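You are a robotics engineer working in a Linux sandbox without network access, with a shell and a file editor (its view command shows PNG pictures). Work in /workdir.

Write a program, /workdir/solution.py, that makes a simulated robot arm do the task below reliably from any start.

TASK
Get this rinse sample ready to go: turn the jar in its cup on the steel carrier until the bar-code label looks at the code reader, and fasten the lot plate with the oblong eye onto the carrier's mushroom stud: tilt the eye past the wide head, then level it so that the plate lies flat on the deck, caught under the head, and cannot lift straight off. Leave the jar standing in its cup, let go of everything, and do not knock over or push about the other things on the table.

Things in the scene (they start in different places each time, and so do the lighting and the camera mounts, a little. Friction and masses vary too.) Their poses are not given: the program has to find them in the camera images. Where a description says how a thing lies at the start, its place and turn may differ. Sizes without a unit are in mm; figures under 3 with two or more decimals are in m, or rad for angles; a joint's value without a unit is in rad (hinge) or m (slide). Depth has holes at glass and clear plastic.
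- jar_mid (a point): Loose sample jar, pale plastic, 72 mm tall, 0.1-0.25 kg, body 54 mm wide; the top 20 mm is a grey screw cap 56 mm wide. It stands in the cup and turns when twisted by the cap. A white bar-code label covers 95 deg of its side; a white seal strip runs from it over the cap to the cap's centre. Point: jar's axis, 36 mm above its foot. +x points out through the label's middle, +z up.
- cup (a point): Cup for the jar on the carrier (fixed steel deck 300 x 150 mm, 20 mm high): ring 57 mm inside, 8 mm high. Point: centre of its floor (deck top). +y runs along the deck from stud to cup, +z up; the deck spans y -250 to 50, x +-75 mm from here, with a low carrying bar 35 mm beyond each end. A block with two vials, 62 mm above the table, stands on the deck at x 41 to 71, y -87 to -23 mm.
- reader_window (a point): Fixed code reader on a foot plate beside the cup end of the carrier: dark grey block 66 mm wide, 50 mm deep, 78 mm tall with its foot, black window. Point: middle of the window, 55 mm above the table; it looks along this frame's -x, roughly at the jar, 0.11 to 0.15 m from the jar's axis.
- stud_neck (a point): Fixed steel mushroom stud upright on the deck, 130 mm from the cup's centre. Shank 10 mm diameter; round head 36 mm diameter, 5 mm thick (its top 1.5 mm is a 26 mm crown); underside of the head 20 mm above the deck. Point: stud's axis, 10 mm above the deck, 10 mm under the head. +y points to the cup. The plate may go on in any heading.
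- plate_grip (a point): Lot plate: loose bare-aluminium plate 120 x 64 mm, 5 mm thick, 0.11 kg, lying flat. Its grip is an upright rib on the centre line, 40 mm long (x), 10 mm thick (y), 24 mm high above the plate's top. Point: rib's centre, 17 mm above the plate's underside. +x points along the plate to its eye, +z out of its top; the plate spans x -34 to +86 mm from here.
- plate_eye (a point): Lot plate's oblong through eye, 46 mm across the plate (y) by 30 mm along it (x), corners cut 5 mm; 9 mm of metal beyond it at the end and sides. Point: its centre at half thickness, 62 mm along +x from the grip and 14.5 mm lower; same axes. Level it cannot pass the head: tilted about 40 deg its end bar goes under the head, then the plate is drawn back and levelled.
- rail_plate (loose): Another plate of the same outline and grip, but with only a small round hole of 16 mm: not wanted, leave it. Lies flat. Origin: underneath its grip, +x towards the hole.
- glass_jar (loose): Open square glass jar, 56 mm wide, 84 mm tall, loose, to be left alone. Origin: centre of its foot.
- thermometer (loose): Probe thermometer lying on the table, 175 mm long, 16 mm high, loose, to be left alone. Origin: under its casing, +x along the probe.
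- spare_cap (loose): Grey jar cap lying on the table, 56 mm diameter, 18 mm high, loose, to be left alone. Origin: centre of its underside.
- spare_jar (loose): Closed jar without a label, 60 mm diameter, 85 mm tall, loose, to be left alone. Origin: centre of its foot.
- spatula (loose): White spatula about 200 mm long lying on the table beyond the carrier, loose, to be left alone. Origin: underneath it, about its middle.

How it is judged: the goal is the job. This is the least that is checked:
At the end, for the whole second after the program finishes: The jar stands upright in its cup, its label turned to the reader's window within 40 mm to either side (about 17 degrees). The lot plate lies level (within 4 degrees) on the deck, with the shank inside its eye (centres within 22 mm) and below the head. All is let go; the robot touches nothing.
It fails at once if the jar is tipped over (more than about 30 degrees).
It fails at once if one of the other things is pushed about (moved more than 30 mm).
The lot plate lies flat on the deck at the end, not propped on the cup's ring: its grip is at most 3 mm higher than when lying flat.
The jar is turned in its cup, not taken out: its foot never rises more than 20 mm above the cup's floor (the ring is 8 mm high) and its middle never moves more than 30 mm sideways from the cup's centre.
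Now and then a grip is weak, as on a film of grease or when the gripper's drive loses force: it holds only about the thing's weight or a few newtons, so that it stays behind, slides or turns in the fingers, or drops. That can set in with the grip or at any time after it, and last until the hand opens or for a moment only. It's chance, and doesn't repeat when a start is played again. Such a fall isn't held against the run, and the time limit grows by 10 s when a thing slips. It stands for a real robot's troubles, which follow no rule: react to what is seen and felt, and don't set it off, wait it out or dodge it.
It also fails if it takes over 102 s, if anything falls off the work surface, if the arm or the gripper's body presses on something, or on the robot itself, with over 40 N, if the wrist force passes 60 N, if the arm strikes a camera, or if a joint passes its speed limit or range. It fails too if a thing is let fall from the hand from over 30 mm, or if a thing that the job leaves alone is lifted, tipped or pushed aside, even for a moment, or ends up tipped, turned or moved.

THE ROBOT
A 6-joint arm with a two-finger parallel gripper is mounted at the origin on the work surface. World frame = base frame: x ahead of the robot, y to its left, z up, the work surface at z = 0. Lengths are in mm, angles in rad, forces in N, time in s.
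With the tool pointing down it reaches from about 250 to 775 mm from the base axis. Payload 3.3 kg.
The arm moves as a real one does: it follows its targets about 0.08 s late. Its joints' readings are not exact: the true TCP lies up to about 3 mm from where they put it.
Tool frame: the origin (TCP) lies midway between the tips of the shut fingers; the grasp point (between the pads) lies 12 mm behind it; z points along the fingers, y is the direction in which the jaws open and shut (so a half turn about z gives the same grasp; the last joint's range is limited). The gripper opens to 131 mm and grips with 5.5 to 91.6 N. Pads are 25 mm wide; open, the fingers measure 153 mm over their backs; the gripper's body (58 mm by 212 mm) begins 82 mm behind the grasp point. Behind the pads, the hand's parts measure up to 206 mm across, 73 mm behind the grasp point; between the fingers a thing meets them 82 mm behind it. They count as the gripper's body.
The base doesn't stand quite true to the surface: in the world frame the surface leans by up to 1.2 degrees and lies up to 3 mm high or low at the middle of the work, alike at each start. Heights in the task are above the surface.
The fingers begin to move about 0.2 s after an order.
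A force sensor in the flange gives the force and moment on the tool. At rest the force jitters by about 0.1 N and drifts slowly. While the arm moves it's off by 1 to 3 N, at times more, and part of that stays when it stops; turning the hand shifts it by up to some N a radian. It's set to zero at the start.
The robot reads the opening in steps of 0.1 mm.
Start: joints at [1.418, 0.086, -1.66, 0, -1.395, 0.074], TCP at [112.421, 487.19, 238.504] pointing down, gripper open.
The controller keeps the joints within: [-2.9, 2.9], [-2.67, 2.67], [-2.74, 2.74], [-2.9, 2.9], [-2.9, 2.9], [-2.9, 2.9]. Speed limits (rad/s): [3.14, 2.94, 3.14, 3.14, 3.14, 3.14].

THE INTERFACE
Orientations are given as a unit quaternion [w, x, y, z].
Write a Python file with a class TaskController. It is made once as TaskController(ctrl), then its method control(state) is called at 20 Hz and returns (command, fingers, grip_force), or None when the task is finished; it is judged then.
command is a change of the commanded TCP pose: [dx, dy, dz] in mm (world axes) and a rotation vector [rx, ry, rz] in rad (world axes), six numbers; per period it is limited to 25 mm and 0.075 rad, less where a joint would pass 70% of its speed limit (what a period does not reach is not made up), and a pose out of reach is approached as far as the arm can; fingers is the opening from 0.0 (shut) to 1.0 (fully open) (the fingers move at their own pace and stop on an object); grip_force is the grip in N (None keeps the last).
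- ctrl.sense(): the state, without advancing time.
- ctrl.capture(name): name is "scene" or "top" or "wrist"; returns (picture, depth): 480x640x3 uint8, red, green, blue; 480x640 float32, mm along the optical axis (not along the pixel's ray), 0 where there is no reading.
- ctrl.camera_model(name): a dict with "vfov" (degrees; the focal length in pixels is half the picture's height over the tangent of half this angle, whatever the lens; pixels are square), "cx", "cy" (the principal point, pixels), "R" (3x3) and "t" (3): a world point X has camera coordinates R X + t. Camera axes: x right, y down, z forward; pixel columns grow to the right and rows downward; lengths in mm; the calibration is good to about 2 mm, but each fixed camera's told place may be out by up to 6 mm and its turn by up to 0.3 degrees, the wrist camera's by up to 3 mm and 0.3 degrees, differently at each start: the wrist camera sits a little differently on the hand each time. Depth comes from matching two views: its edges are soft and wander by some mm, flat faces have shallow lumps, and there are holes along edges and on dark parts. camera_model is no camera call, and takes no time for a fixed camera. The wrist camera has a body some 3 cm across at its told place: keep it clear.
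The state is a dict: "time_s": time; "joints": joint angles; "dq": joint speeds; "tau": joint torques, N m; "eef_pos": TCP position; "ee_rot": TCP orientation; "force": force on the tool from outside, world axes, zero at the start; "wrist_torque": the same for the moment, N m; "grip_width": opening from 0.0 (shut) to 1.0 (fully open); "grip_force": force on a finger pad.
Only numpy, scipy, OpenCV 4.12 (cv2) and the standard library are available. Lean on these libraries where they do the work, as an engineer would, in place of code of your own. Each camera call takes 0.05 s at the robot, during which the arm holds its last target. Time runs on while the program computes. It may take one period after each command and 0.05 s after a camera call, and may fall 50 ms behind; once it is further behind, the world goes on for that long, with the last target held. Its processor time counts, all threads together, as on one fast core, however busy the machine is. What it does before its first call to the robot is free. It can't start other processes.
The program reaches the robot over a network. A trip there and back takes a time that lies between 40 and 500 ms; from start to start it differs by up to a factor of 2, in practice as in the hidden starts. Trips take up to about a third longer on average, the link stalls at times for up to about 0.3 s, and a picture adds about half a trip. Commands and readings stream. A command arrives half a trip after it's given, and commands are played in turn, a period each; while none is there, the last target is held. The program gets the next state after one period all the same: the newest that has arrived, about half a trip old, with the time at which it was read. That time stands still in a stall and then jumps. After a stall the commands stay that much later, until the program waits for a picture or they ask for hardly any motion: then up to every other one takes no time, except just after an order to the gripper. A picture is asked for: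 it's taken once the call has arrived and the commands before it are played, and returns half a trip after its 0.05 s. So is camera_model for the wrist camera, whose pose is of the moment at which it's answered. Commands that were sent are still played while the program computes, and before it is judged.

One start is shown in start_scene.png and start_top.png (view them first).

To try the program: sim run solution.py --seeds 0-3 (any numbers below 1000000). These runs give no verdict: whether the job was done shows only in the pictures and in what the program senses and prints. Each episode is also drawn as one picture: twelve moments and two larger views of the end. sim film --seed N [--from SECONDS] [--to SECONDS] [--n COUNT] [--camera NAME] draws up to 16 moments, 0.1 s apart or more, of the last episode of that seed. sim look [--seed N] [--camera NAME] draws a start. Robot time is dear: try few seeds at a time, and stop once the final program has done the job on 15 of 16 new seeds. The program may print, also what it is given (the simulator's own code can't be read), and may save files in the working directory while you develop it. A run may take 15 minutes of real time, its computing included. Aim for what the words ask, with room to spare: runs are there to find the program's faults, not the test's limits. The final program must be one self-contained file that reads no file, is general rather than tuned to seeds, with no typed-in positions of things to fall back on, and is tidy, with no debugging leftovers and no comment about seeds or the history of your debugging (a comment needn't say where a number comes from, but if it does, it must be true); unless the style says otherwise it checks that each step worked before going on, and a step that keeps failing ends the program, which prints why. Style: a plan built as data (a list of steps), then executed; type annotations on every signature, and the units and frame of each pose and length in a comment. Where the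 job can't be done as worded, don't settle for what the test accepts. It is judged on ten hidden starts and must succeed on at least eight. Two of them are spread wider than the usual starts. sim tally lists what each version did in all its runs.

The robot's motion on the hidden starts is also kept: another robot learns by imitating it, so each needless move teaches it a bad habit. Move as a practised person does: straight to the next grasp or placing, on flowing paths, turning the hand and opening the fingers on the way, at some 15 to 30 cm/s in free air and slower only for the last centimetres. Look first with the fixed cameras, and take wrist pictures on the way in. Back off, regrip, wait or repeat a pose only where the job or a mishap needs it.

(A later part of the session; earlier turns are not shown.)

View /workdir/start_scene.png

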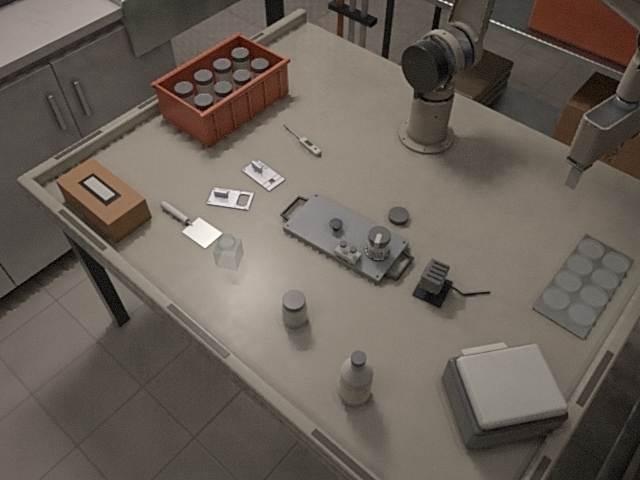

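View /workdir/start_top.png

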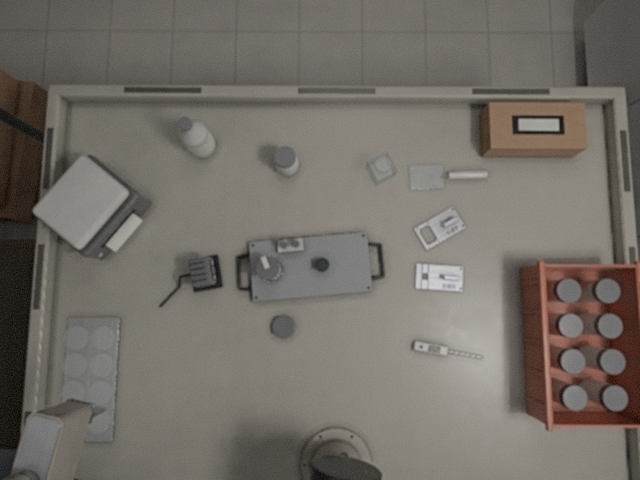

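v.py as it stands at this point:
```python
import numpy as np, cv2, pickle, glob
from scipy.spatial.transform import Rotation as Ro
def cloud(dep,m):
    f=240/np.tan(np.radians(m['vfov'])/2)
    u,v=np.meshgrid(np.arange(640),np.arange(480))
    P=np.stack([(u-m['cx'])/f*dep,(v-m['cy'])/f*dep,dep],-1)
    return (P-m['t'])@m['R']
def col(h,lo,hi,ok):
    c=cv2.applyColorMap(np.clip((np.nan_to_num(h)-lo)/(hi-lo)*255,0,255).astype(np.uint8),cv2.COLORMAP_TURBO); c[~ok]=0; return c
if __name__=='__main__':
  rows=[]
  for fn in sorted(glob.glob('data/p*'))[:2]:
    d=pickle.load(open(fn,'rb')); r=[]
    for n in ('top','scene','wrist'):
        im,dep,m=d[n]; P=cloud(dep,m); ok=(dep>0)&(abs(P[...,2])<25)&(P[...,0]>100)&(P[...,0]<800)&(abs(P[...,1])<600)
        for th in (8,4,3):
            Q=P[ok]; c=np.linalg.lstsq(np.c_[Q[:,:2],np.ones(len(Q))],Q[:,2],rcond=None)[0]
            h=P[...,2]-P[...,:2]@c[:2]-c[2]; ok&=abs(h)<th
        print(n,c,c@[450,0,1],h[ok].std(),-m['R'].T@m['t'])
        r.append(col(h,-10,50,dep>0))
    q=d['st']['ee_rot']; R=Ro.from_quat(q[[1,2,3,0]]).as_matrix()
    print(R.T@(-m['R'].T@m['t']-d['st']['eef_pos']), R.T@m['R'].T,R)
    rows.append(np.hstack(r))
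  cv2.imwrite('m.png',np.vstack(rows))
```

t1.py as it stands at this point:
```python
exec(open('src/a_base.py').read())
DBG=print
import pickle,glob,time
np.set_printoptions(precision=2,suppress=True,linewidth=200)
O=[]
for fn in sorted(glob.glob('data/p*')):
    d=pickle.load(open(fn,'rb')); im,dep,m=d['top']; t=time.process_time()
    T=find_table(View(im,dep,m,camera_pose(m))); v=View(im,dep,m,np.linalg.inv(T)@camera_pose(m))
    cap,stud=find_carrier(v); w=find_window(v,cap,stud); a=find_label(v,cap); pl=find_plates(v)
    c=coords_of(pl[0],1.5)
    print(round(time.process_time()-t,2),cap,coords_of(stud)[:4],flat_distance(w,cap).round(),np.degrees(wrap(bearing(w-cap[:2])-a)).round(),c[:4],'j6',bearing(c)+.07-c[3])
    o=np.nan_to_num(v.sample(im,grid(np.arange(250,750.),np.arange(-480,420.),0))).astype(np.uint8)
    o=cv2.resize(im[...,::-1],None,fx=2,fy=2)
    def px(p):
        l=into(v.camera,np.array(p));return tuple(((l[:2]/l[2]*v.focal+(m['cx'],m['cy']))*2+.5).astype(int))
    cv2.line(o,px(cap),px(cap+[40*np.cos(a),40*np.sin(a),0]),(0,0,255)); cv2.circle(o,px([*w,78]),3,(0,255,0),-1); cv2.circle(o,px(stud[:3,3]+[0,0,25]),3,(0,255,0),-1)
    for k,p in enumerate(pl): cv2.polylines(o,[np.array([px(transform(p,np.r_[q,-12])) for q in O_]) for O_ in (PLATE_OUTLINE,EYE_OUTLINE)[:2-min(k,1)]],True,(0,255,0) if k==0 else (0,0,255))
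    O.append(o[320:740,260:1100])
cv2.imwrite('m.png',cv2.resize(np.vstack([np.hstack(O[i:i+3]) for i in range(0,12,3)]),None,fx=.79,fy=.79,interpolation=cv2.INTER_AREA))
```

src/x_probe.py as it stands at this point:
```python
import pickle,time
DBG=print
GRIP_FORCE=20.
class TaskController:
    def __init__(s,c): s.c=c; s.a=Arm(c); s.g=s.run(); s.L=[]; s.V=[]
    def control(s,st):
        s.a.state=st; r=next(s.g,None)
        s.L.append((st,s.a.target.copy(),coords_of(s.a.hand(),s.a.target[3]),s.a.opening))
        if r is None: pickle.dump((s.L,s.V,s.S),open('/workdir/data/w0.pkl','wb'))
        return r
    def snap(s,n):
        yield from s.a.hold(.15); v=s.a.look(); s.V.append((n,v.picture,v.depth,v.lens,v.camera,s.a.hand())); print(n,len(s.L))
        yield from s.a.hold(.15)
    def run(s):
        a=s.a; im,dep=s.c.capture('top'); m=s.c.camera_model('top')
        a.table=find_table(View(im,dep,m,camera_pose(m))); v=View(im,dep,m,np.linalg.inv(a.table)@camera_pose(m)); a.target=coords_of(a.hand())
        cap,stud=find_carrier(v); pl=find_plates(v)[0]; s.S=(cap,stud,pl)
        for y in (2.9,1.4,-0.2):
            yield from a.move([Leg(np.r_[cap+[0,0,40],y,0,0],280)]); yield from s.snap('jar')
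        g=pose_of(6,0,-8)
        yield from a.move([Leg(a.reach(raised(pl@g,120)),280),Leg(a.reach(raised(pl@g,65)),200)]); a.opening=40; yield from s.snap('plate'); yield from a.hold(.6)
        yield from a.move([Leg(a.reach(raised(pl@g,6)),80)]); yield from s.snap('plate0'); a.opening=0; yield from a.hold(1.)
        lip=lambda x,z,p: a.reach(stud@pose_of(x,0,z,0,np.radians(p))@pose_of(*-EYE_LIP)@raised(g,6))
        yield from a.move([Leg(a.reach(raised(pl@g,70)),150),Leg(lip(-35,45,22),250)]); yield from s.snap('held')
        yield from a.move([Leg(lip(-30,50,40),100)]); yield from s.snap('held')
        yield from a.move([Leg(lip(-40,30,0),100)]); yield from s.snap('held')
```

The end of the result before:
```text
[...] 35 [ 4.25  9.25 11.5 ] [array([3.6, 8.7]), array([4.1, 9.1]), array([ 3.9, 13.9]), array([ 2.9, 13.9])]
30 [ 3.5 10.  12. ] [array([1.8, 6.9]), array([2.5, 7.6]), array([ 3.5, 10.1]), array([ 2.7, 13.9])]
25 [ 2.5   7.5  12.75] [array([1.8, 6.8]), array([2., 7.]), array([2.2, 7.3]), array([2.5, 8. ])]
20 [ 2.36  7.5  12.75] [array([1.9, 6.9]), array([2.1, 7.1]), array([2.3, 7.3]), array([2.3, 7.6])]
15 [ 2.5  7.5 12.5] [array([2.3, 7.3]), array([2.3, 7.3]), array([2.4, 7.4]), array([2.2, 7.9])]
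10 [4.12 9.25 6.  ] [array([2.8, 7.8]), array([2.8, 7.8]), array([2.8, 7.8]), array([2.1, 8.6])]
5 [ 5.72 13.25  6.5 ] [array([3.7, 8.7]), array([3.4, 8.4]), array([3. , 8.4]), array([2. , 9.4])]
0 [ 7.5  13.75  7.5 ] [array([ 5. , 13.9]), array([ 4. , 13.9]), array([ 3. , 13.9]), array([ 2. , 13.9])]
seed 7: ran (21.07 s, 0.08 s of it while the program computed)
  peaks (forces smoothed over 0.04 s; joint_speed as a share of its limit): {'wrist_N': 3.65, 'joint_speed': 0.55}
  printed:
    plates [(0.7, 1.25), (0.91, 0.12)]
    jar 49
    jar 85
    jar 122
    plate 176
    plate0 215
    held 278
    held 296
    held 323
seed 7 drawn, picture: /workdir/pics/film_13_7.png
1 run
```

```bash
cd /workdir; cat > t2.py <<'E'
exec(open('src/a_base.py').read())
import pickle
from v import col
np.set_printoptions(precision=2,suppress=True,linewidth=200)
L,V,S=pickle.load(open('data/w0.pkl','rb'))
O=[]
for n,im,dep,lens,cam,hand in V:
    v=View(im,dep,lens,cam); lo,hi={'jar':(70,100),'plate':(-5,32),'plate0':(-5,32),'held':(15,110)}[n]
    O.append(np.hstack([im[:345,70:560,::-1],col(v.points[...,2],lo,hi,dep>0)[:345,70:560]]))
cv2.imwrite('m.png',np.vstack([np.hstack(O[i:i+2]) for i in range(0,8,2)]))
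for i in [*range(40,54),*range(174,196),*range(212,282)]:
    st,t,h,o=L[i];print(i,round(st['time_s'],2),(h-t)*[1,1,1,57,57,57],o,round(st['grip_width']*131,1),round(st['grip_force'],1),st['force'],st['joints'][3:])
E
python3 t2.py
```

View /workdir/m.png

View /workdir/pics/film_13_7.png

```text
40 2.51 [-94.27  70.77  22.19 -18.64  -0.26  -0.05] 131.0 131.0 0.0 [-0.98  0.91 -0.5 ] [ 0.01 -1.24 -1.93]
41 2.56 [-90.83  68.29  21.36 -17.92  -0.29  -0.06] 131.0 131.0 0.0 [-3.18  0.72  1.1 ] [ 0.01 -1.24 -2.  ]
42 2.61 [-85.32  64.21  20.01 -16.77  -0.33  -0.08] 131.0 131.0 0.0 [-1.71  0.81  1.3 ] [ 0.01 -1.24 -2.06]
43 2.64 [-81.31  61.22  19.04 -15.93  -0.34  -0.09] 131.0 131.0 0.0 [-1.52  0.91 -0.05] [ 0.01 -1.24 -2.1 ]
44 2.68 [-73.68  55.43  17.25 -14.36  -0.34  -0.09] 131.0 131.0 0.0 [-1.35  1.06  0.88] [ 0.01 -1.23 -2.16]
45 2.75 [-59.44  44.55  13.96 -11.43  -0.32  -0.07] 131.0 131.0 0.0 [0.32 0.31 0.04] [ 0.01 -1.23 -2.24]
46 2.79 [-50.35  37.61  11.85  -9.56  -0.31  -0.07] 131.0 131.0 0.0 [-1.64  1.33  0.14] [ 0.01 -1.23 -2.29]
47 2.86 [-36.01  26.69   8.49  -6.67  -0.29  -0.06] 131.0 131.0 0.0 [-1.71  0.76 -0.56] [ 0.   -1.23 -2.37]
48 2.9 [-27.59  20.24   6.44  -5.02  -0.29  -0.04] 131.0 131.0 0.0 [-2.95  0.11 -1.28] [ 0.   -1.23 -2.42]
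49 2.96 [0. 0. 0. 0. 0. 0.] 131.0 131.0 0.0 [-1.31 -0.85 -0.83] [ 0.   -1.22 -2.47]
50 3.4 [ 0.32  0.03  0.22  0.01  0.04 -0.01] 131.0 131.0 0.0 [-2.48  0.53  0.32] [ 0.   -1.22 -2.55]
51 3.44 [ 0.58  0.08  0.39  0.01  0.07 -0.02] 131.0 131.0 0.0 [-2.46  0.94  0.29] [ 0.   -1.22 -2.55]
52 3.49 [ 0.81  0.11  0.58  0.29  0.09 -0.03] 131.0 131.0 0.0 [-2.27  0.64  0.05] [-0.   -1.22 -2.55]
53 3.55 [ 1.01  0.16  0.72  1.1   0.12 -0.04] 131.0 131.0 0.0 [-2.53  0.62  0.07] [-0.   -1.22 -2.55]
174 10.26 [ 0.84  0.45 14.96 -0.22  0.02 -0.17] 40 131.0 0.0 [-0.64  1.64 -1.21] [-0.01 -1.18 -2.49]
175 10.31 [-0.17  0.93  8.26 -0.17 -0.1  -0.04] 40 131.0 0.0 [-1.33  1.65 -1.65] [-0.01 -1.17 -2.49]
176 10.37 [0. 0. 0. 0. 0. 0.] 40 131.0 0.0 [-1.75  0.88 -1.23] [-0.01 -1.16 -2.49]
177 10.76 [-0.01 -0.03  0.    0.    0.    0.  ] 40 105.7 0.0 [-0.83  0.84  0.21] [-0.01 -1.16 -2.49]
178 10.81 [-0.   -0.04  0.01  0.01  0.01  0.  ] 40 94.2 0.0 [-0.93  1.    0.14] [-0.01 -1.16 -2.49]
179 10.86 [-0.   -0.08  0.03  0.01  0.01  0.  ] 40 82.7 0.0 [-0.82  0.89  0.36] [-0.01 -1.16 -2.49]
180 10.91 [ 0.01 -0.08  0.03  0.01  0.01  0.01] 40 71.1 0.0 [-0.8   1.14  0.47] [-0.01 -1.16 -2.49]
181 10.96 [-0.04 -0.08 -0.1   0.01  0.    0.02] 40 59.4 0.0 [-0.71  1.19  0.16] [-0.01 -1.16 -2.49]
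182 10.99 [-0.08 -0.05 -0.24  0.01 -0.01  0.02] 40 51.6 0.0 [-0.47  1.19  0.17] [-0.01 -1.16 -2.49]
183 11.06 [-0.15 -0.02 -0.46  0.01 -0.02  0.04] 40 42.9 0.0 [-0.73  1.24  0.11] [-0.01 -1.16 -2.49]
184 11.1 [-0.17 -0.02 -0.55  0.01 -0.03  0.04] 40 41.1 0.0 [-0.68  1.23  0.06] [-0.01 -1.16 -2.49]
185 11.14 [-0.18 -0.02 -0.6   0.01 -0.03  0.04] 40 40.5 0.0 [-0.33  1.05 -0.34] [-0.01 -1.16 -2.49]
186 11.19 [-0.2  -0.01 -0.63  0.01 -0.03  0.05] 40 40.1 0.0 [-0.66  1.23  0.15] [-0.01 -1.16 -2.49]
187 11.26 [-0.2   0.   -0.65  0.01 -0.03  0.05] 40 40.0 0.0 [-0.5   0.77  0.02] [-0.01 -1.16 -2.49]
188 11.28 [-0.19  0.   -0.63  0.01 -0.03  0.05] 40 40.0 0.0 [-0.44  0.92  0.  ] [-0.01 -1.16 -2.49]
189 11.35 [-0.2  -0.01 -0.63  0.02 -0.03  0.05] 40 40.0 0.0 [-0.83  0.97  0.19] [-0.01 -1.16 -2.49]
190 11.37 [-0.2  -0.01 -0.64  0.01 -0.03  0.05] 40 40.0 0.0 [-0.66  0.91  0.11] [-0.01 -1.16 -2.49]
191 11.37 [-0.21 -0.   -0.34  0.01 -0.03  0.05] 40 40.0 0.0 [-0.66  0.91  0.11] [-0.01 -1.16 -2.49]
192 11.37 [-0.22  0.    0.53  0.01 -0.04  0.05] 40 40.0 0.0 [-0.66  0.91  0.11] [-0.01 -1.16 -2.49]
193 11.37 [-0.24  0.02  2.13  0.01 -0.04  0.05] 40 40.0 0.0 [-0.66  0.91  0.11] [-0.01 -1.16 -2.49]
194 11.37 [-0.27  0.04  4.53  0.01 -0.04  0.06] 40 40.0 0.0 [-0.66  0.91  0.11] [-0.01 -1.16 -2.49]
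195 11.66 [ 0.34  0.05  8.11  0.03 -0.    0.03] 40 40.0 0.0 [-0.45  0.68  0.26] [-0.01 -1.16 -2.49]
212 12.51 [ 1.01  0.71 17.83  0.1  -0.    0.04] 40 40.0 0.0 [-1.35  0.57  0.2 ] [-0.01 -1.08 -2.49]
213 12.56 [ 1.1   0.76 13.87  0.11  0.01  0.02] 40 40.0 0.0 [-1.02  0.48 -0.27] [-0.01 -1.07 -2.49]
214 12.6 [ 1.11  0.8  10.62  0.12  0.01  0.02] 40 40.0 0.0 [-0.21  0.27 -0.92] [-0.01 -1.07 -2.49]
215 12.64 [0. 0. 0. 0. 0. 0.] 40 40.0 0.0 [-0.3   1.32 -0.32] [-0.01 -1.06 -2.49]
216 13.09 [ 0.01  0.01  0.01  0.   -0.   -0.  ] 40 40.0 0.0 [-0.84  0.86  0.39] [-0.02 -1.05 -2.5 ]
217 13.14 [-0.02 -0.06  0.01 -0.    0.   -0.  ] 40 40.0 0.0 [-0.81  0.86  0.08] [-0.02 -1.05 -2.5 ]
218 13.18 [-0.08 -0.14  0.   -0.01  0.   -0.  ] 0 40.0 0.0 [-0.44  0.66  0.12] [-0.02 -1.05 -2.5 ]
219 13.22 [-0.2  -0.29 -0.   -0.03  0.   -0.  ] 0 40.0 0.0 [-0.39  0.64 -0.02] [-0.02 -1.05 -2.5 ]
220 13.28 [-0.31 -0.45 -0.02 -0.05 -0.    0.  ] 0 40.0 0.0 [-0.37  0.73  0.2 ] [-0.02 -1.05 -2.5 ]
221 13.32 [-0.37 -0.53 -0.01 -0.06 -0.    0.  ] 0 40.0 0.0 [-0.47  0.41  0.11] [-0.02 -1.05 -2.5 ]
222 13.39 [-0.46 -0.69 -0.01 -0.07 -0.   -0.  ] 0 40.0 0.0 [-0.63  0.49  0.1 ] [-0.02 -1.05 -2.5 ]
223 13.43 [-0.46 -0.72 -0.   -0.08  0.   -0.  ] 0 40.0 0.0 [-0.54  0.33  0.19] [-0.02 -1.05 -2.5 ]
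224 13.49 [-0.52 -0.77 -0.03 -0.08 -0.   -0.  ] 0 40.0 0.0 [-0.47  0.73  0.46] [-0.02 -1.05 -2.5 ]
225 13.54 [-0.52 -0.79 -0.01 -0.08  0.   -0.  ] 0 40.0 0.0 [-0.66  0.5   0.11] [-0.02 -1.05 -2.5 ]
226 13.58 [-0.55 -0.81 -0.01 -0.09 -0.    0.  ] 0 40.0 0.0 [-0.4   0.67  0.21] [-0.02 -1.05 -2.5 ]
227 13.64 [-0.54 -0.81 -0.01 -0.09 -0.   -0.  ] 0 33.6 0.0 [-0.57  0.97  0.07] [-0.02 -1.05 -2.5 ]
228 13.68 [-0.56 -0.81 -0.01 -0.09 -0.    0.  ] 0 25.5 0.0 [-0.56  0.77  0.1 ] [-0.02 -1.05 -2.5 ]
229 13.74 [-0.56 -0.82 -0.02 -0.09 -0.    0.  ] 0 12.8 0.1 [-0.92  0.65  0.3 ] [-0.02 -1.05 -2.5 ]
230 13.78 [-0.55 -0.83 -0.01 -0.09 -0.   -0.  ] 0 9.8 20.0 [-0.71  0.86  0.07] [-0.02 -1.05 -2.5 ]
231 13.84 [-0.55 -0.84  0.   -0.09  0.   -0.  ] 0 9.8 20.0 [-0.7   0.56  0.17] [-0.02 -1.05 -2.5 ]
232 13.88 [-0.55 -0.85 -0.01 -0.09  0.   -0.  ] 0 9.8 20.0 [-0.42  0.7   0.25] [-0.02 -1.05 -2.5 ]
233 13.94 [-0.54 -0.83 -0.01 -0.09  0.   -0.  ] 0 9.8 20.0 [-0.64  0.7   0.07] [-0.02 -1.05 -2.5 ]
234 13.99 [-0.53 -0.83  0.01 -0.09  0.   -0.  ] 0 9.8 20.0 [-0.42  0.69  0.19] [-0.02 -1.05 -2.5 ]
235 14.04 [-0.55 -0.83 -0.02 -0.09 -0.   -0.  ] 0 9.8 20.0 [-0.59  0.73  0.05] [-0.02 -1.05 -2.5 ]
236 14.09 [-0.55 -0.83 -0.02 -0.09 -0.   -0.  ] 0 9.8 20.0 [-0.54  0.54  0.17] [-0.02 -1.05 -2.5 ]
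237 14.14 [-0.55 -0.83 -0.   -0.09 -0.   -0.  ] 0 9.8 20.0 [-0.51  0.83  0.2 ] [-0.02 -1.05 -2.5 ]
238 14.19 [-0.53 -0.82 -0.57 -0.09  0.   -0.  ] 0 9.8 20.0 [-0.51  0.62  0.29] [-0.02 -1.05 -2.5 ]
239 14.23 [-0.52 -0.8  -2.21 -0.08 -0.    0.  ] 0 9.8 20.0 [-0.39  0.54  0.03] [-0.02 -1.05 -2.5 ]
240 14.29 [-0.48 -0.76 -5.22 -0.08 -0.    0.  ] 0 9.8 20.0 [-0.41  0.6   0.12] [-0.02 -1.05 -2.5 ]
241 14.34 [-0.4  -0.69 -9.7  -0.06  0.    0.  ] 0 9.8 20.0 [-0.43  0.56  0.1 ] [-0.02 -1.05 -2.5 ]
242 14.39 [ -0.31  -0.61 -15.57  -0.05   0.     0.01] 0 9.8 20.0 [-0.74  0.62  0.29] [-0.02 -1.05 -2.5 ]
243 14.44 [ -0.18  -0.52 -22.48  -0.03   0.     0.01] 0 9.8 20.0 [-0.52  0.49  0.14] [-0.02 -1.05 -2.5 ]
244 14.49 [ -0.09  -0.4  -29.99  -0.01  -0.     0.02] 0 9.8 20.0 [-0.75  0.58 -0.83] [-0.02 -1.05 -2.5 ]
245 14.53 [  0.13  -0.36 -37.2    0.     0.02   0.01] 0 9.8 20.0 [-0.74  0.83 -1.53] [-0.02 -1.05 -2.5 ]
246 14.59 [  0.31  -0.68 -42.84   0.06   0.04  -0.02] 0 9.8 20.0 [ 0.41  0.66 -2.31] [-0.02 -1.05 -2.5 ]
247 14.64 [ -0.87  -1.53 -46.51   0.26  -0.23   0.09] 0 9.8 20.0 [-1.04  1.03 -3.59] [-0.02 -1.06 -2.5 ]
248 14.69 [ -1.84  -4.49 -47.2    0.67  -0.64   0.19] 0 9.8 20.0 [-1.5   1.27 -2.26] [-0.02 -1.07 -2.5 ]
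249 14.72 [ -1.81 -10.45 -47.19   1.35  -1.11   0.2 ] 0 9.8 20.0 [-1.59  0.83 -2.02] [-0.02 -1.08 -2.5 ]
250 14.79 [ -0.94 -19.61 -39.5    2.27  -1.66   0.13] 0 9.8 20.0 [-1.57  1.65 -1.18] [-0.02 -1.09 -2.5 ]
251 14.84 [  0.05 -30.75 -32.83   3.43  -2.36   0.05] 0 9.8 20.0 [ 0.42  0.51 -1.17] [-0.02 -1.11 -2.5 ]
252 14.88 [  0.81 -43.04 -27.16   4.76  -3.19  -0.02] 0 9.8 20.0 [-0.47  1.23 -0.  ] [-0.02 -1.12 -2.5 ]
253 14.93 [  1.24 -55.69 -21.82   5.94  -4.06  -0.1 ] 0 9.8 20.0 [-0.74  1.22  1.67] [-0.02 -1.13 -2.49]
254 14.99 [  2.22 -66.77 -13.67   6.6   -4.71  -0.3 ] 0 9.8 20.0 [-2.4  -1.58  0.56] [-0.02 -1.13 -2.48]
255 15.04 [  3.03 -75.59  -8.83   7.28  -5.24  -0.37] 0 9.8 20.0 [ 0.26 -2.48  0.79] [-0.02 -1.13 -2.45]
256 15.09 [  2.19 -80.9   -5.8    7.77  -5.78  -0.23] 0 9.8 20.0 [-0.2  -1.55  1.9 ] [-0.03 -1.13 -2.42]
257 15.14 [  1.92 -83.94  -4.39   8.05  -6.05  -0.2 ] 0 9.8 20.0 [ 0.02 -1.02 -0.41] [-0.04 -1.12 -2.38]
258 15.18 [  1.78 -86.92  -4.19   8.41  -6.33  -0.2 ] 0 9.8 20.0 [ 0.5   0.08 -1.2 ] [-0.05 -1.11 -2.33]
259 15.22 [  1.57 -91.05  -4.53   8.94  -6.72  -0.18] 0 9.8 20.0 [ 0.76  0.07 -0.54] [-0.06 -1.09 -2.3 ]
260 15.29 [  0.75 -83.99  -4.01   8.33  -6.31  -0.12] 0 9.8 20.0 [ 1.01 -0.65 -0.71] [-0.09 -1.07 -2.21]
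261 15.34 [  0.58 -83.51  -3.96   8.36  -6.32  -0.11] 0 9.8 20.0 [-0.46  0.08  0.08] [-0.11 -1.06 -2.14]
262 15.39 [  0.52 -83.81  -3.87   8.8   -6.4   -0.09] 0 9.8 20.0 [0.72 5.07 0.23] [-0.13 -1.05 -2.09]
263 15.44 [  0.51 -87.41  -3.95   9.23  -6.76  -0.12] 0 9.8 20.0 [-0.96  0.87 -1.12] [-0.14 -1.04 -2.04]
264 15.49 [  1.34 -90.7   -4.12   9.17  -6.93  -0.2 ] 0 9.8 20.0 [ 0.13 -0.02 -1.12] [-0.16 -1.04 -1.98]
265 15.54 [  1.72 -92.15  -4.33   9.2   -6.93  -0.19] 0 9.8 20.0 [-1.32 -0.24 -1.37] [-0.18 -1.03 -1.92]
266 15.58 [  1.54 -94.31  -4.75   9.48  -7.1   -0.15] 0 9.8 20.0 [-1.49 -0.76 -2.91] [-0.2  -1.03 -1.86]
267 15.62 [  1.6  -98.26  -5.24   9.97  -7.44  -0.16] 0 9.8 20.0 [-2.41 -0.33 -2.86] [-0.21 -1.03 -1.81]
268 15.68 [  2.86 -93.74  -4.81   9.53  -7.09  -0.41] 0 9.8 20.0 [ 0.11  0.87 -2.31] [-0.24 -1.03 -1.72]
269 15.73 [  3.64 -92.54  -4.55   9.43  -7.02  -0.54] 0 9.8 20.0 [ 1.34 -0.96 -2.82] [-0.26 -1.04 -1.65]
270 15.78 [  3.61 -89.59  -4.18   9.12  -6.83  -0.54] 0 9.8 20.0 [ 0.99 -0.93 -1.05] [-0.28 -1.05 -1.58]
271 15.84 [  3.49 -82.3   -3.47   8.32  -6.3   -0.54] 0 9.8 20.0 [ 0.21  1.28 -0.41] [-0.31 -1.06 -1.5 ]
272 15.89 [  3.43 -74.6   -2.52   7.46  -5.74  -0.57] 0 9.8 20.0 [ 0.24  0.8  -1.28] [-0.32 -1.08 -1.43]
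273 15.94 [  3.35 -64.68  -0.65   6.32  -5.01  -0.69] 0 9.8 20.0 [-1.15  1.   -0.09] [-0.34 -1.09 -1.37]
274 15.99 [  2.05 -53.11   0.37   5.04  -4.13  -0.65] 0 9.8 20.0 [-2.53  1.32 -0.8 ] [-0.35 -1.11 -1.3 ]
275 16.02 [  1.06 -44.85   0.85   4.16  -3.5   -0.58] 0 9.8 20.0 [-2.56  1.03  0.22] [-0.36 -1.13 -1.26]
276 16.09 [  0.15 -29.13   1.83   2.53  -2.34  -0.5 ] 0 9.8 20.0 [-0.85  0.24 -1.06] [-0.37 -1.16 -1.19]
277 16.14 [  0.2  -18.99   2.51   1.53  -1.6   -0.47] 0 9.8 20.0 [-0.29  2.09 -0.73] [-0.38 -1.17 -1.15]
278 16.18 [0. 0. 0. 0. 0. 0.] 0 9.8 20.0 [ 0.44  1.96 -1.18] [-0.38 -1.19 -1.12]
279 16.57 [-0.1  -0.05 -0.32  0.01  0.02  0.04] 0 9.8 20.0 [ 0.05  0.5  -1.27] [-0.39 -1.21 -1.07]
280 16.62 [-0.24 -0.11 -0.71  0.03  0.04  0.09] 0 9.8 20.0 [-0.24  0.39 -1.43] [-0.39 -1.21 -1.07]
281 16.68 [-0.39 -0.37 -1.28  0.05 -0.17  0.12] 0 9.8 20.0 [ 0.42  0.42 -1.28] [-0.39 -1.21 -1.07]
```

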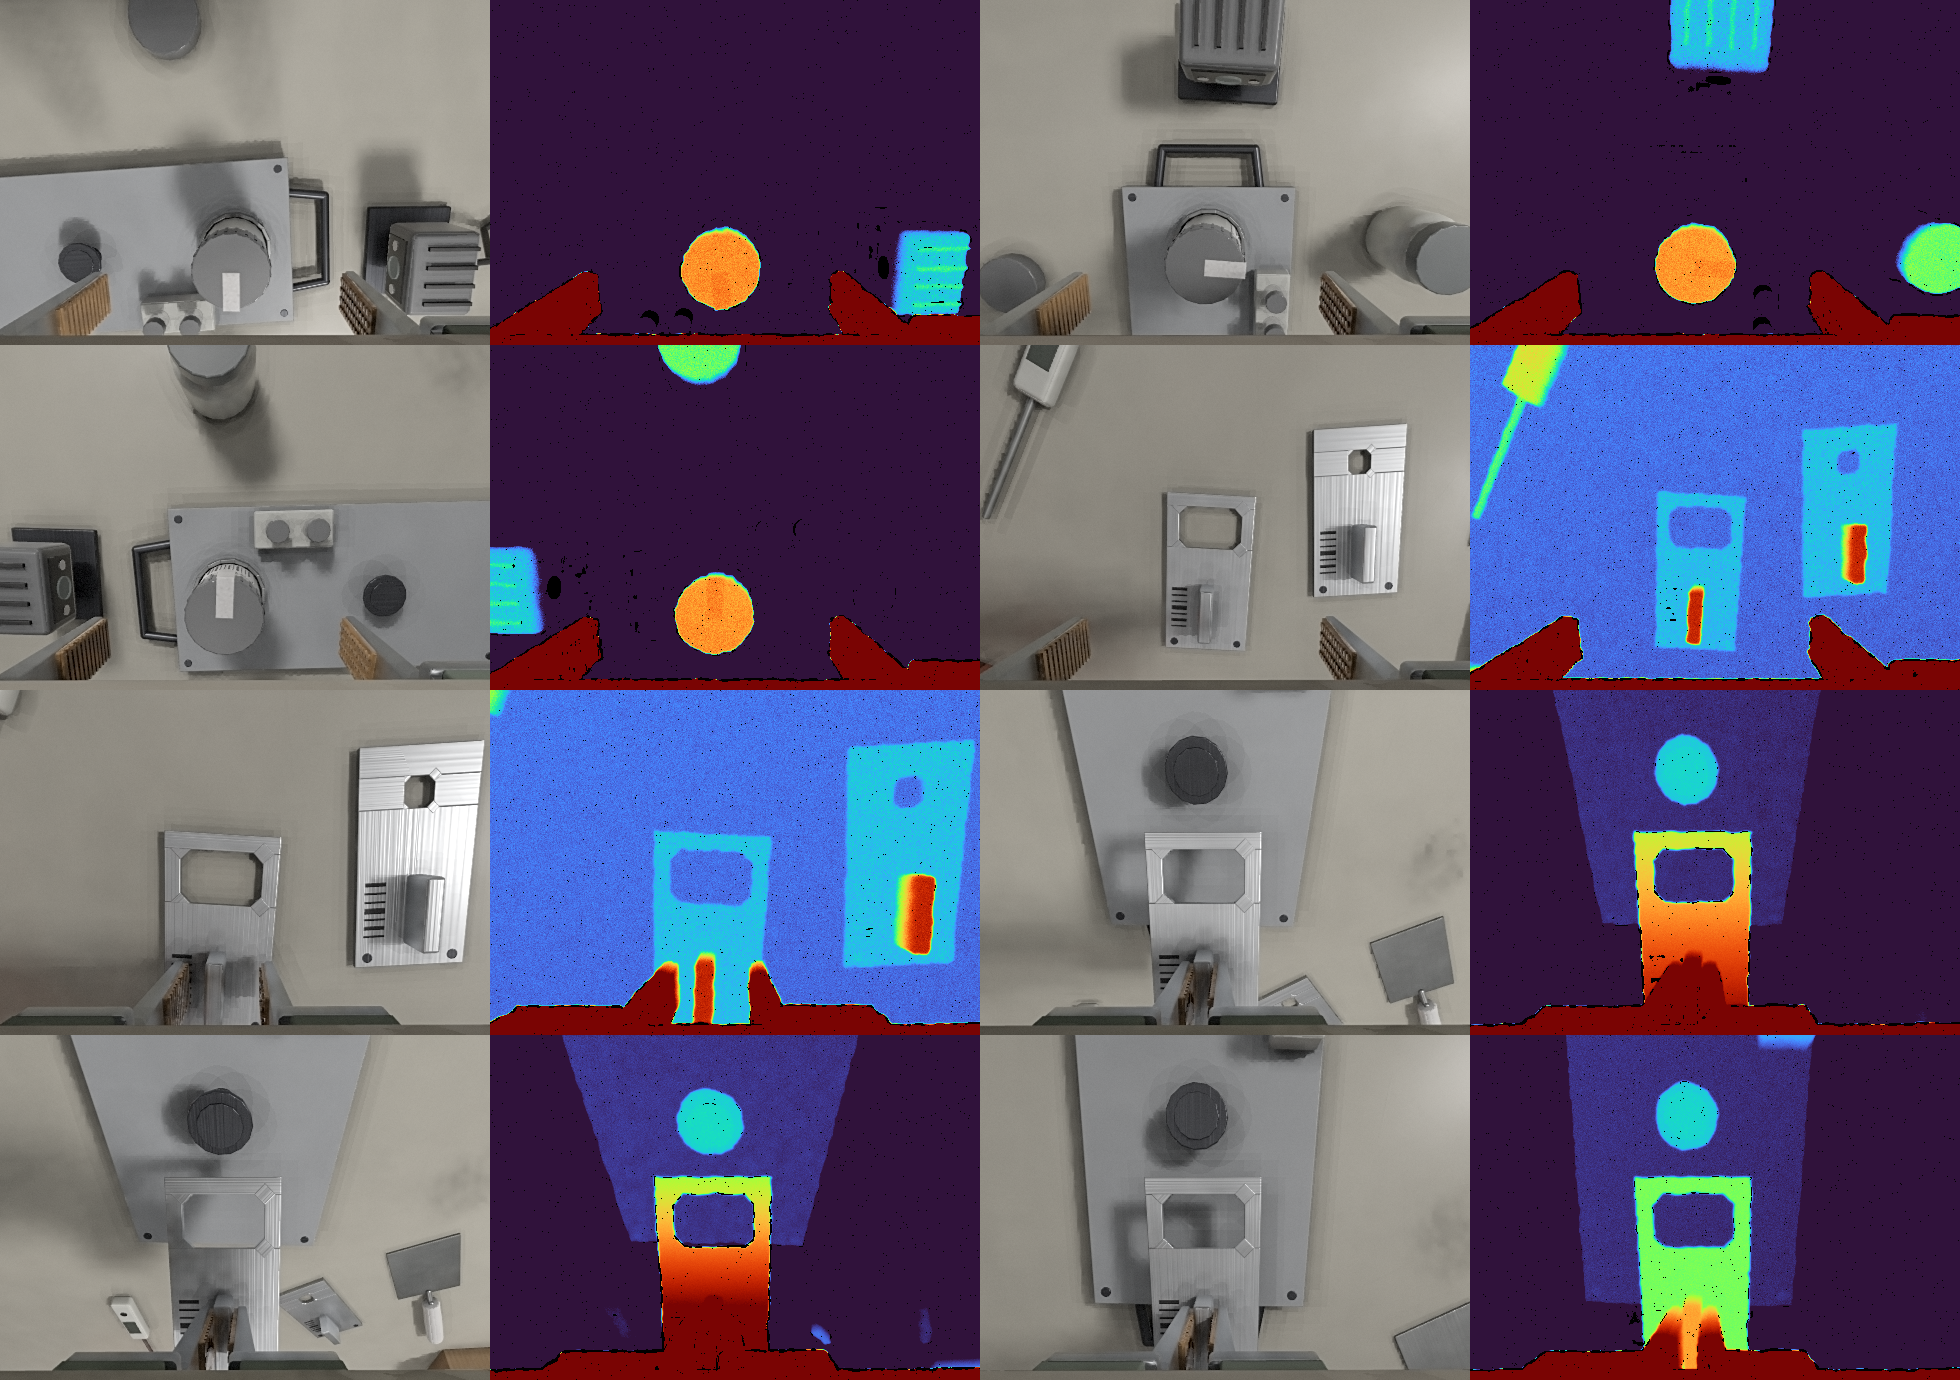

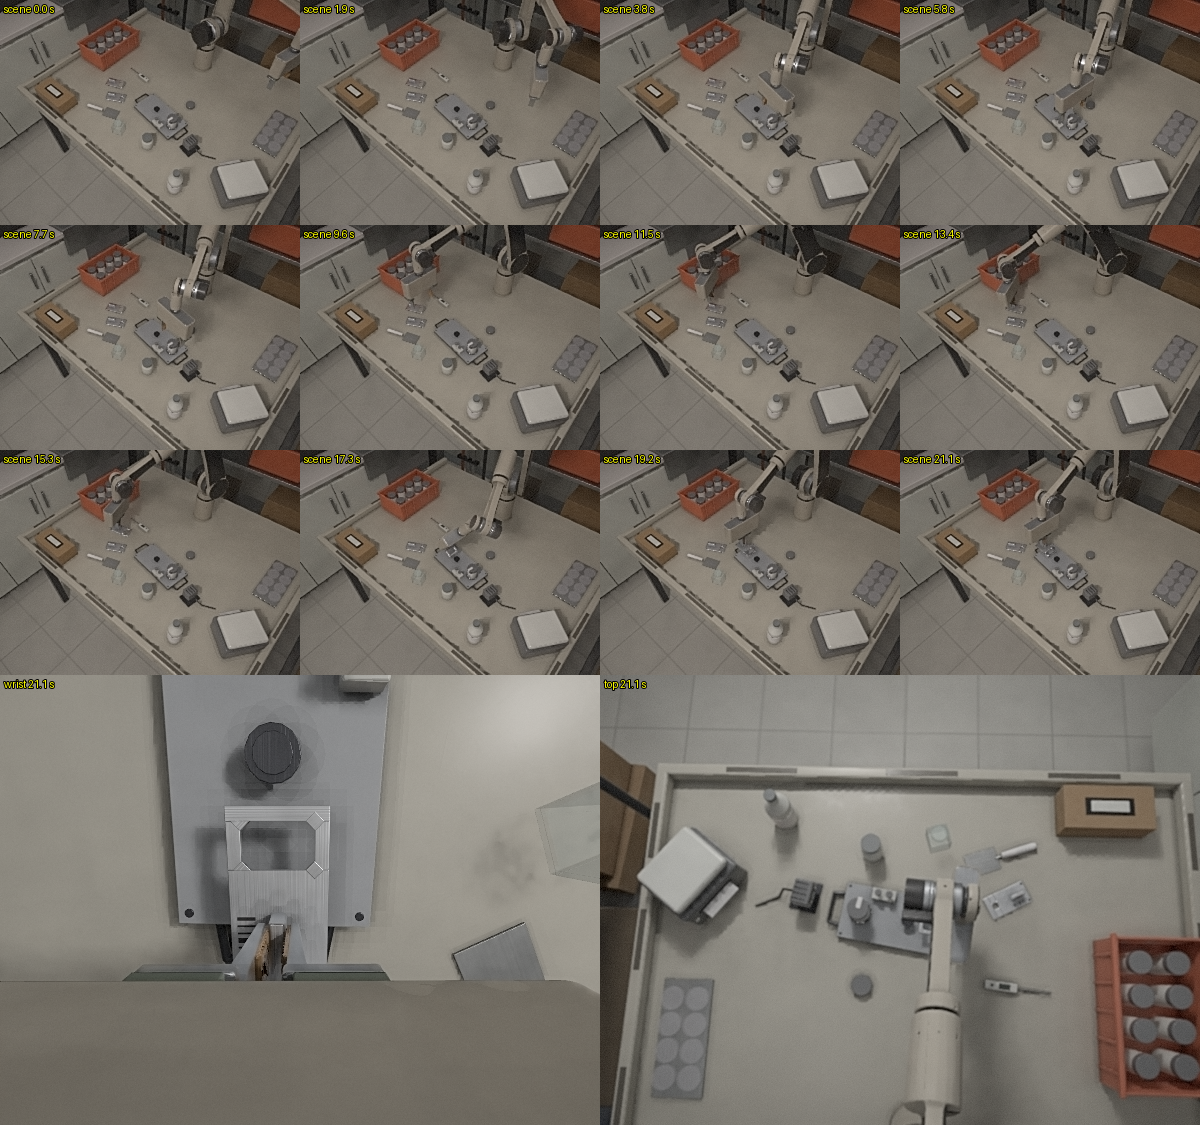

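```bash
cd /workdir; cat > src/b_wrist.py <<'E'
# ---------------------------------------------------------------- the wrist camera's close looks

def mount_error(view: View, hand: Pose, gap: float) -> Array:
    """How far (mm, hand frame) the open fingers appear from where they are."""
    points = into(hand, view.around(hand[:3, 3], gap / 2 + 20))
    errors = []
    for side in (-1, 1):
        x, out, z = points[:, 0], side * points[:, 1] - gap / 2, points[:, 2]
        low = (z > 6) & (z < 40)
        pad = low & (np.abs(x) < 7) & (np.abs(out) < 8)
        require(pad.sum() > 50, "the fingers are not in view")
        face = np.median(out[pad])
        flank = low & (np.abs(out - face - 5.5) < 2.5)
        pad_end = (np.abs(z - PAD_END) < 7) & (np.abs(x - 4) < 5) & (np.abs(out - face - 1.5) < 0.7)
        require(flank.sum() > 20 and pad_end.sum() > 5, "the fingers are not in view")
        errors.append([np.median(x[flank]) - FINGER_SIDE, side * face,
                       np.median(z[pad_end]) - PAD_END])
    return np.mean(errors, axis=0)


def filled_heights(view: View, frame: Pose) -> Array:
    """Each pixel's z (mm) in a frame; small holes are filled in, wide ones are NaN."""
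    z = cv2.transform(view.points, np.linalg.inv(frame)[2:3])
    known = np.isfinite(z)
    share = cv2.GaussianBlur(known.astype(np.float32), (5, 5), 0)
    mean = cv2.GaussianBlur(np.where(known, z, np.float32(0)), (5, 5), 0)
    return np.where(known, z, mean / np.where(share > 0.05, share, np.float32(np.nan)))


def fit_edges(view: View, face: Pose, edges: Array, normals: Array) -> Pose:
    """Slide and turn a flat face (its pose's z = 0) until its edges lie where the depth falls
    away.  The edge points (mm) and their outward normals are in the face's frame."""
    steps = np.arange(-4.0, 4.01, 0.2)
    scans = transform(face, edges[:, None] + steps[:, None] * normals[:, None])
    z = view.sample(filled_heights(view, face), scans)
    clean = (np.abs(z[:, 0]) < 2) & (z[:, -1] < -3.5) & (z < 3).all(axis=1)
    require(clean.mean() > 0.35, "an outline is not to be seen")
    seen = steps[0] + 0.2 * (z[clean] > -2.5).sum(axis=1)
    design = np.column_stack([normals[clean, :2], np.cross(edges, normals)[clean, 2],
                              np.ones(len(seen))])
    x, y, yaw, _ = least_squares(lambda p: np.append(design @ p - seen, p[2]), np.zeros(4),
                                 loss="soft_l1", f_scale=0.5).x
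    return face @ pose_of(x, y, yaw=yaw)


def find_disc(view: View, guess: Array, radius: float) -> Array:
    """The centre of a level round top of this radius (mm) near the guessed point."""
    centre = guess
    for reach in (radius + 10, radius + 5):
        points = view.around(centre, reach)
        points = points[np.abs(points[:, 2] - centre[2]) < 11]
        require(len(points) > 300, "a round top is not where it was expected")
        top = np.median(points[:, 2])
        centre = np.append(points[np.abs(points[:, 2] - top) < 3, :2].mean(axis=0), top)
    angles = np.radians(np.arange(0, 360, 5))
    normals = np.column_stack([np.cos(angles), np.sin(angles), np.zeros(len(angles))])
    return fit_edges(view, pose_of(*centre), radius * normals, normals)[:3, 3]


def find_stud(view: View, guess: Pose) -> Pose:
    """The stud frame's pose, with the guess's heading."""
    head = find_disc(view, raised(guess, HEAD_TOP)[:3, 3], HEAD_RADIUS)
    crown = np.median(view.around(head, 10)[:, 2])
    return make_pose(guess[:3, :3], (head[0], head[1], crown - HEAD_TOP))


def plate_edges() -> tuple[Array, Array]:
    """Points (mm, plate frame x and y) along the plate's and the eye's edges, and the
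    normals there, pointing out of the metal."""
    edges, normals = [], []
    for outline in (PLATE_OUTLINE, EYE_OUTLINE):
        for start, end in zip(outline, np.roll(outline, -1, axis=0)):
            length = np.linalg.norm(end - start)
            along = (end - start) / length
            for distance in np.arange(3, length - 2.9, 2.0):
                edges.append([*(start + distance * along), 0.0])
                normals.append([along[1], -along[0], 0.0])
    return np.array(edges), np.array(normals)


def level_face(points: Array, face: Pose) -> Pose:
    """Raise and lean a guess of the plate's top face onto the plane that most points share."""
    local = into(face, points)
    local = local[(plate_margin(local) > 2.5) & (np.abs(local[:, 2]) < 25)]
    require(len(local) > 300, "the lot plate is not where it was expected")
    rng = np.random.default_rng(0)
    a, b, c = local[rng.integers(len(local), size=(3, 150))]
    normals = np.cross(b - a, c - a) + (0, 0, 1e-9)
    normals /= np.linalg.norm(normals, axis=1, keepdims=True)
    offsets = (a * normals).sum(axis=1)
    best = (np.abs(local[::10] @ normals.T - offsets) < 0.8).sum(axis=0).argmax()
    return face @ fit_plane(local[np.abs(local @ normals[best] - offsets[best]) < 2], (50, 1.2))


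def match_face(view: View, face: Pose) -> Pose:
    """Slide and turn the plate's top face, by up to 16 mm and 12 degrees, onto its outline."""
    heights = filled_heights(view, face)
    sheet = grid(np.arange(-56, 109, 2.0), np.arange(-54, 55, 2.0), 0.0)
    template = np.clip(plate_margin(sheet[8:-8, 8:-8]), -1, 1).astype(np.float32)
    matches = []
    for yaw in np.radians(np.arange(-12, 13, 2)):
        turned = face @ pose_of(yaw=yaw)
        z = view.sample(heights, transform(turned, sheet))
        evidence = (np.abs(z) < 2.5).astype(np.float32) - (z < -2.5)
        _, score, _, (column, row) = cv2.minMaxLoc(
            cv2.matchTemplate(evidence, template, cv2.TM_CCORR))
        matches.append((score, turned @ pose_of(2.0 * (column - 8), 2.0 * (row - 8))))
    return max(matches, key=lambda match: match[0])[1]


def fit_plate(view: View, guess: Pose) -> Pose:
    """The lot plate's pose near the guess; fails on anything without its outline and eye."""
    face = guess @ pose_of(z=PLATE_TOP)
    points = view.around(guess[:3, 3], 115)[::2]
    face = match_face(view, level_face(points, face))
    face = fit_edges(view, level_face(points, face), *plate_edges())
    sheet = grid(np.arange(25, 86, 1.0), np.arange(-31, 32, 1.0), 0.0)
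    flush = np.abs(view.sample(filled_heights(view, face), transform(face, sheet))) < 2
    margin = plate_margin(sheet)
    DBG('flush',flush[margin > 2].mean().round(2),flush[margin < -2].mean().round(2))
    require(flush[margin > 2].mean() > 0.6 and flush[margin < -2].mean() < 0.45,
            "what is seen is not the lot plate")
    return face @ pose_of(z=-PLATE_TOP)


E
cat > t3.py <<'E'
exec(open('src/a_base.py').read()+open('src/b_wrist.py').read())
import pickle,glob,time
DBG=print
np.set_printoptions(precision=2,suppress=True,linewidth=200)
E=[]
for fn in sorted(glob.glob('data/p*')):
    d=pickle.load(open(fn,'rb')); im,dep,m=d['wrist']; st=d['st']
    h=make_pose(Rotation.from_quat(np.roll(st['ee_rot'],-1)).as_matrix(),st['eef_pos'])@TOOL_IN_HAND
    E.append(mount_error(View(im,dep,m,camera_pose(m)),h,131))
print(np.array(E).T,np.mean(E,0))
L,V,S=pickle.load(open('data/w0.pkl','rb')); cap,stud,pl=S; K=[1,1,1,57.3,57.3,57.3]
print(cap,coords_of(stud)*K,coords_of(pl)*K)
e=None
for n,im,dep,lens,cam,hand in V:
    t=time.process_time()
    if n=='jar': e=mount_error(View(im,dep,lens,cam),hand,131);print('e',e)
    v=View(im,dep,lens,hand@pose_of(*-e)@np.linalg.inv(hand)@cam)
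    if n=='jar': c=find_disc(v,cap,28);print(c,into(hand,c),np.degrees(find_label(v,c)))
    if n[:5]=='plate': print(coords_of(fit_plate(v,pl))*K)
    if n=='held':
        s=find_stud(v,stud);print(coords_of(np.linalg.inv(hand)@fit_plate(v,hand@pose_of(-6,0,2)))*K,s[:3,3])
        p=into(s,v.around(s[:3,3],60));print('deck',coords_of(fit_plane(p[abs(p[:,2])<5],(5,2,1)))*K)
    print(n,round(time.process_time()-t,3))
for i in (49,85,122,176,215,278,296): print((L[i][1]-L[i-1][1])*K,(L[i+4][2]-L[i-1][1])*K)
for i in (176,215): print((L[i+13][2]-L[i-1][1])*K)
E
python3 t3.py
```

```text
[[-0.99 -1.77  1.98  0.64 -2.15  0.06 -0.2  -0.54 -0.15 -0.14 -2.27 -1.73]
 [ 2.6  -0.29 -0.08  0.53  0.13  0.63 -0.44  1.63  1.4  -0.62 -0.33  2.51]
 [ 0.16 -0.06 -2.7  -3.2  -1.7   0.54  1.65 -0.16 -0.24 -0.69 -1.82 -2.43]] [-0.61  0.64 -0.89]
[538.4  154.02  91.58] [519.08  25.46  20.    81.46   0.     0.  ] [ 513.43 -352.45   17.    113.06    0.      0.  ]
e [-0.14  1.32 -0.16]
[537.33 156.11  92.08] [ -0.18  -1.54 -39.54] 346.9721595246071
jar 0.094
e [-0.16  1.47 -0.19]
[538.45 157.03  91.74] [  2.78   2.5  -40.37] 343.35802775853415
jar 0.094
e [-0.15  1.34 -0.38]
[538.22 156.09  92.07] [ -0.36   2.94 -38.62] 346.49225918574547
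jar 0.074
flush 1.0 0.0
[ 508.79 -351.54   16.76  109.9    -0.25    0.16]
plate 0.115
flush 1.0 0.0
[ 508.76 -351.76   16.93  110.05   -0.2     0.03]
plate0 0.122
flush 1.0 0.0
[-2.97  0.1   2.49  0.3  -0.19  0.09] [515.85  28.1   18.7 ]
deck [ 0.    0.   -0.01  0.    0.06  0.38]
held 0.117
flush 1.0 0.0
[-2.97  0.16  2.46  0.25 -0.22  0.06] [516.18  29.13  20.09]
deck [ 0.    0.   -0.37  0.    0.02  0.3 ]
held 0.049
flush 1.0 0.0
[-2.94  0.3   2.5   0.09 -0.16  0.01] [516.54  28.86  19.02]
deck [ 0.    0.   -0.01  0.   -0.17  0.45]
held 0.055
[-1.48  0.62  0.04  0.03 -0.18  0.02] [-0.46  0.77  0.76  0.05 -0.06 -0.02]
[ 1.99 -0.09  0.53 -0.    0.08 -0.1 ] [ 2.02 -0.2   0.42 -0.02  0.09 -0.09]
[-0.31 -0.87 -0.89 -0.02  0.14 -0.05] [-0.57 -0.68 -0.13 -0.03  0.1   0.02]
[-0.8   0.48  0.87 -0.08 -0.11  0.13] [-0.79  0.4   0.9  -0.06 -0.1   0.14]
[ 1.    0.94 -0.53  0.16  0.    0.04] [ 0.81  0.65 -0.53  0.13  0.    0.04]
[ 0.03 -1.76  2.14 -0.33 -0.09 -0.29] [-0.38 -1.7   0.87 -0.24 -0.01 -0.13]
[-0.72  1.73 -3.15  0.48  0.17  0.49] [-0.4   1.72 -2.13  0.4   0.14  0.35]
[-1.    0.47  0.25 -0.06 -0.15  0.18]
[ 0.45  0.12 -0.54  0.07 -0.    0.04]
```

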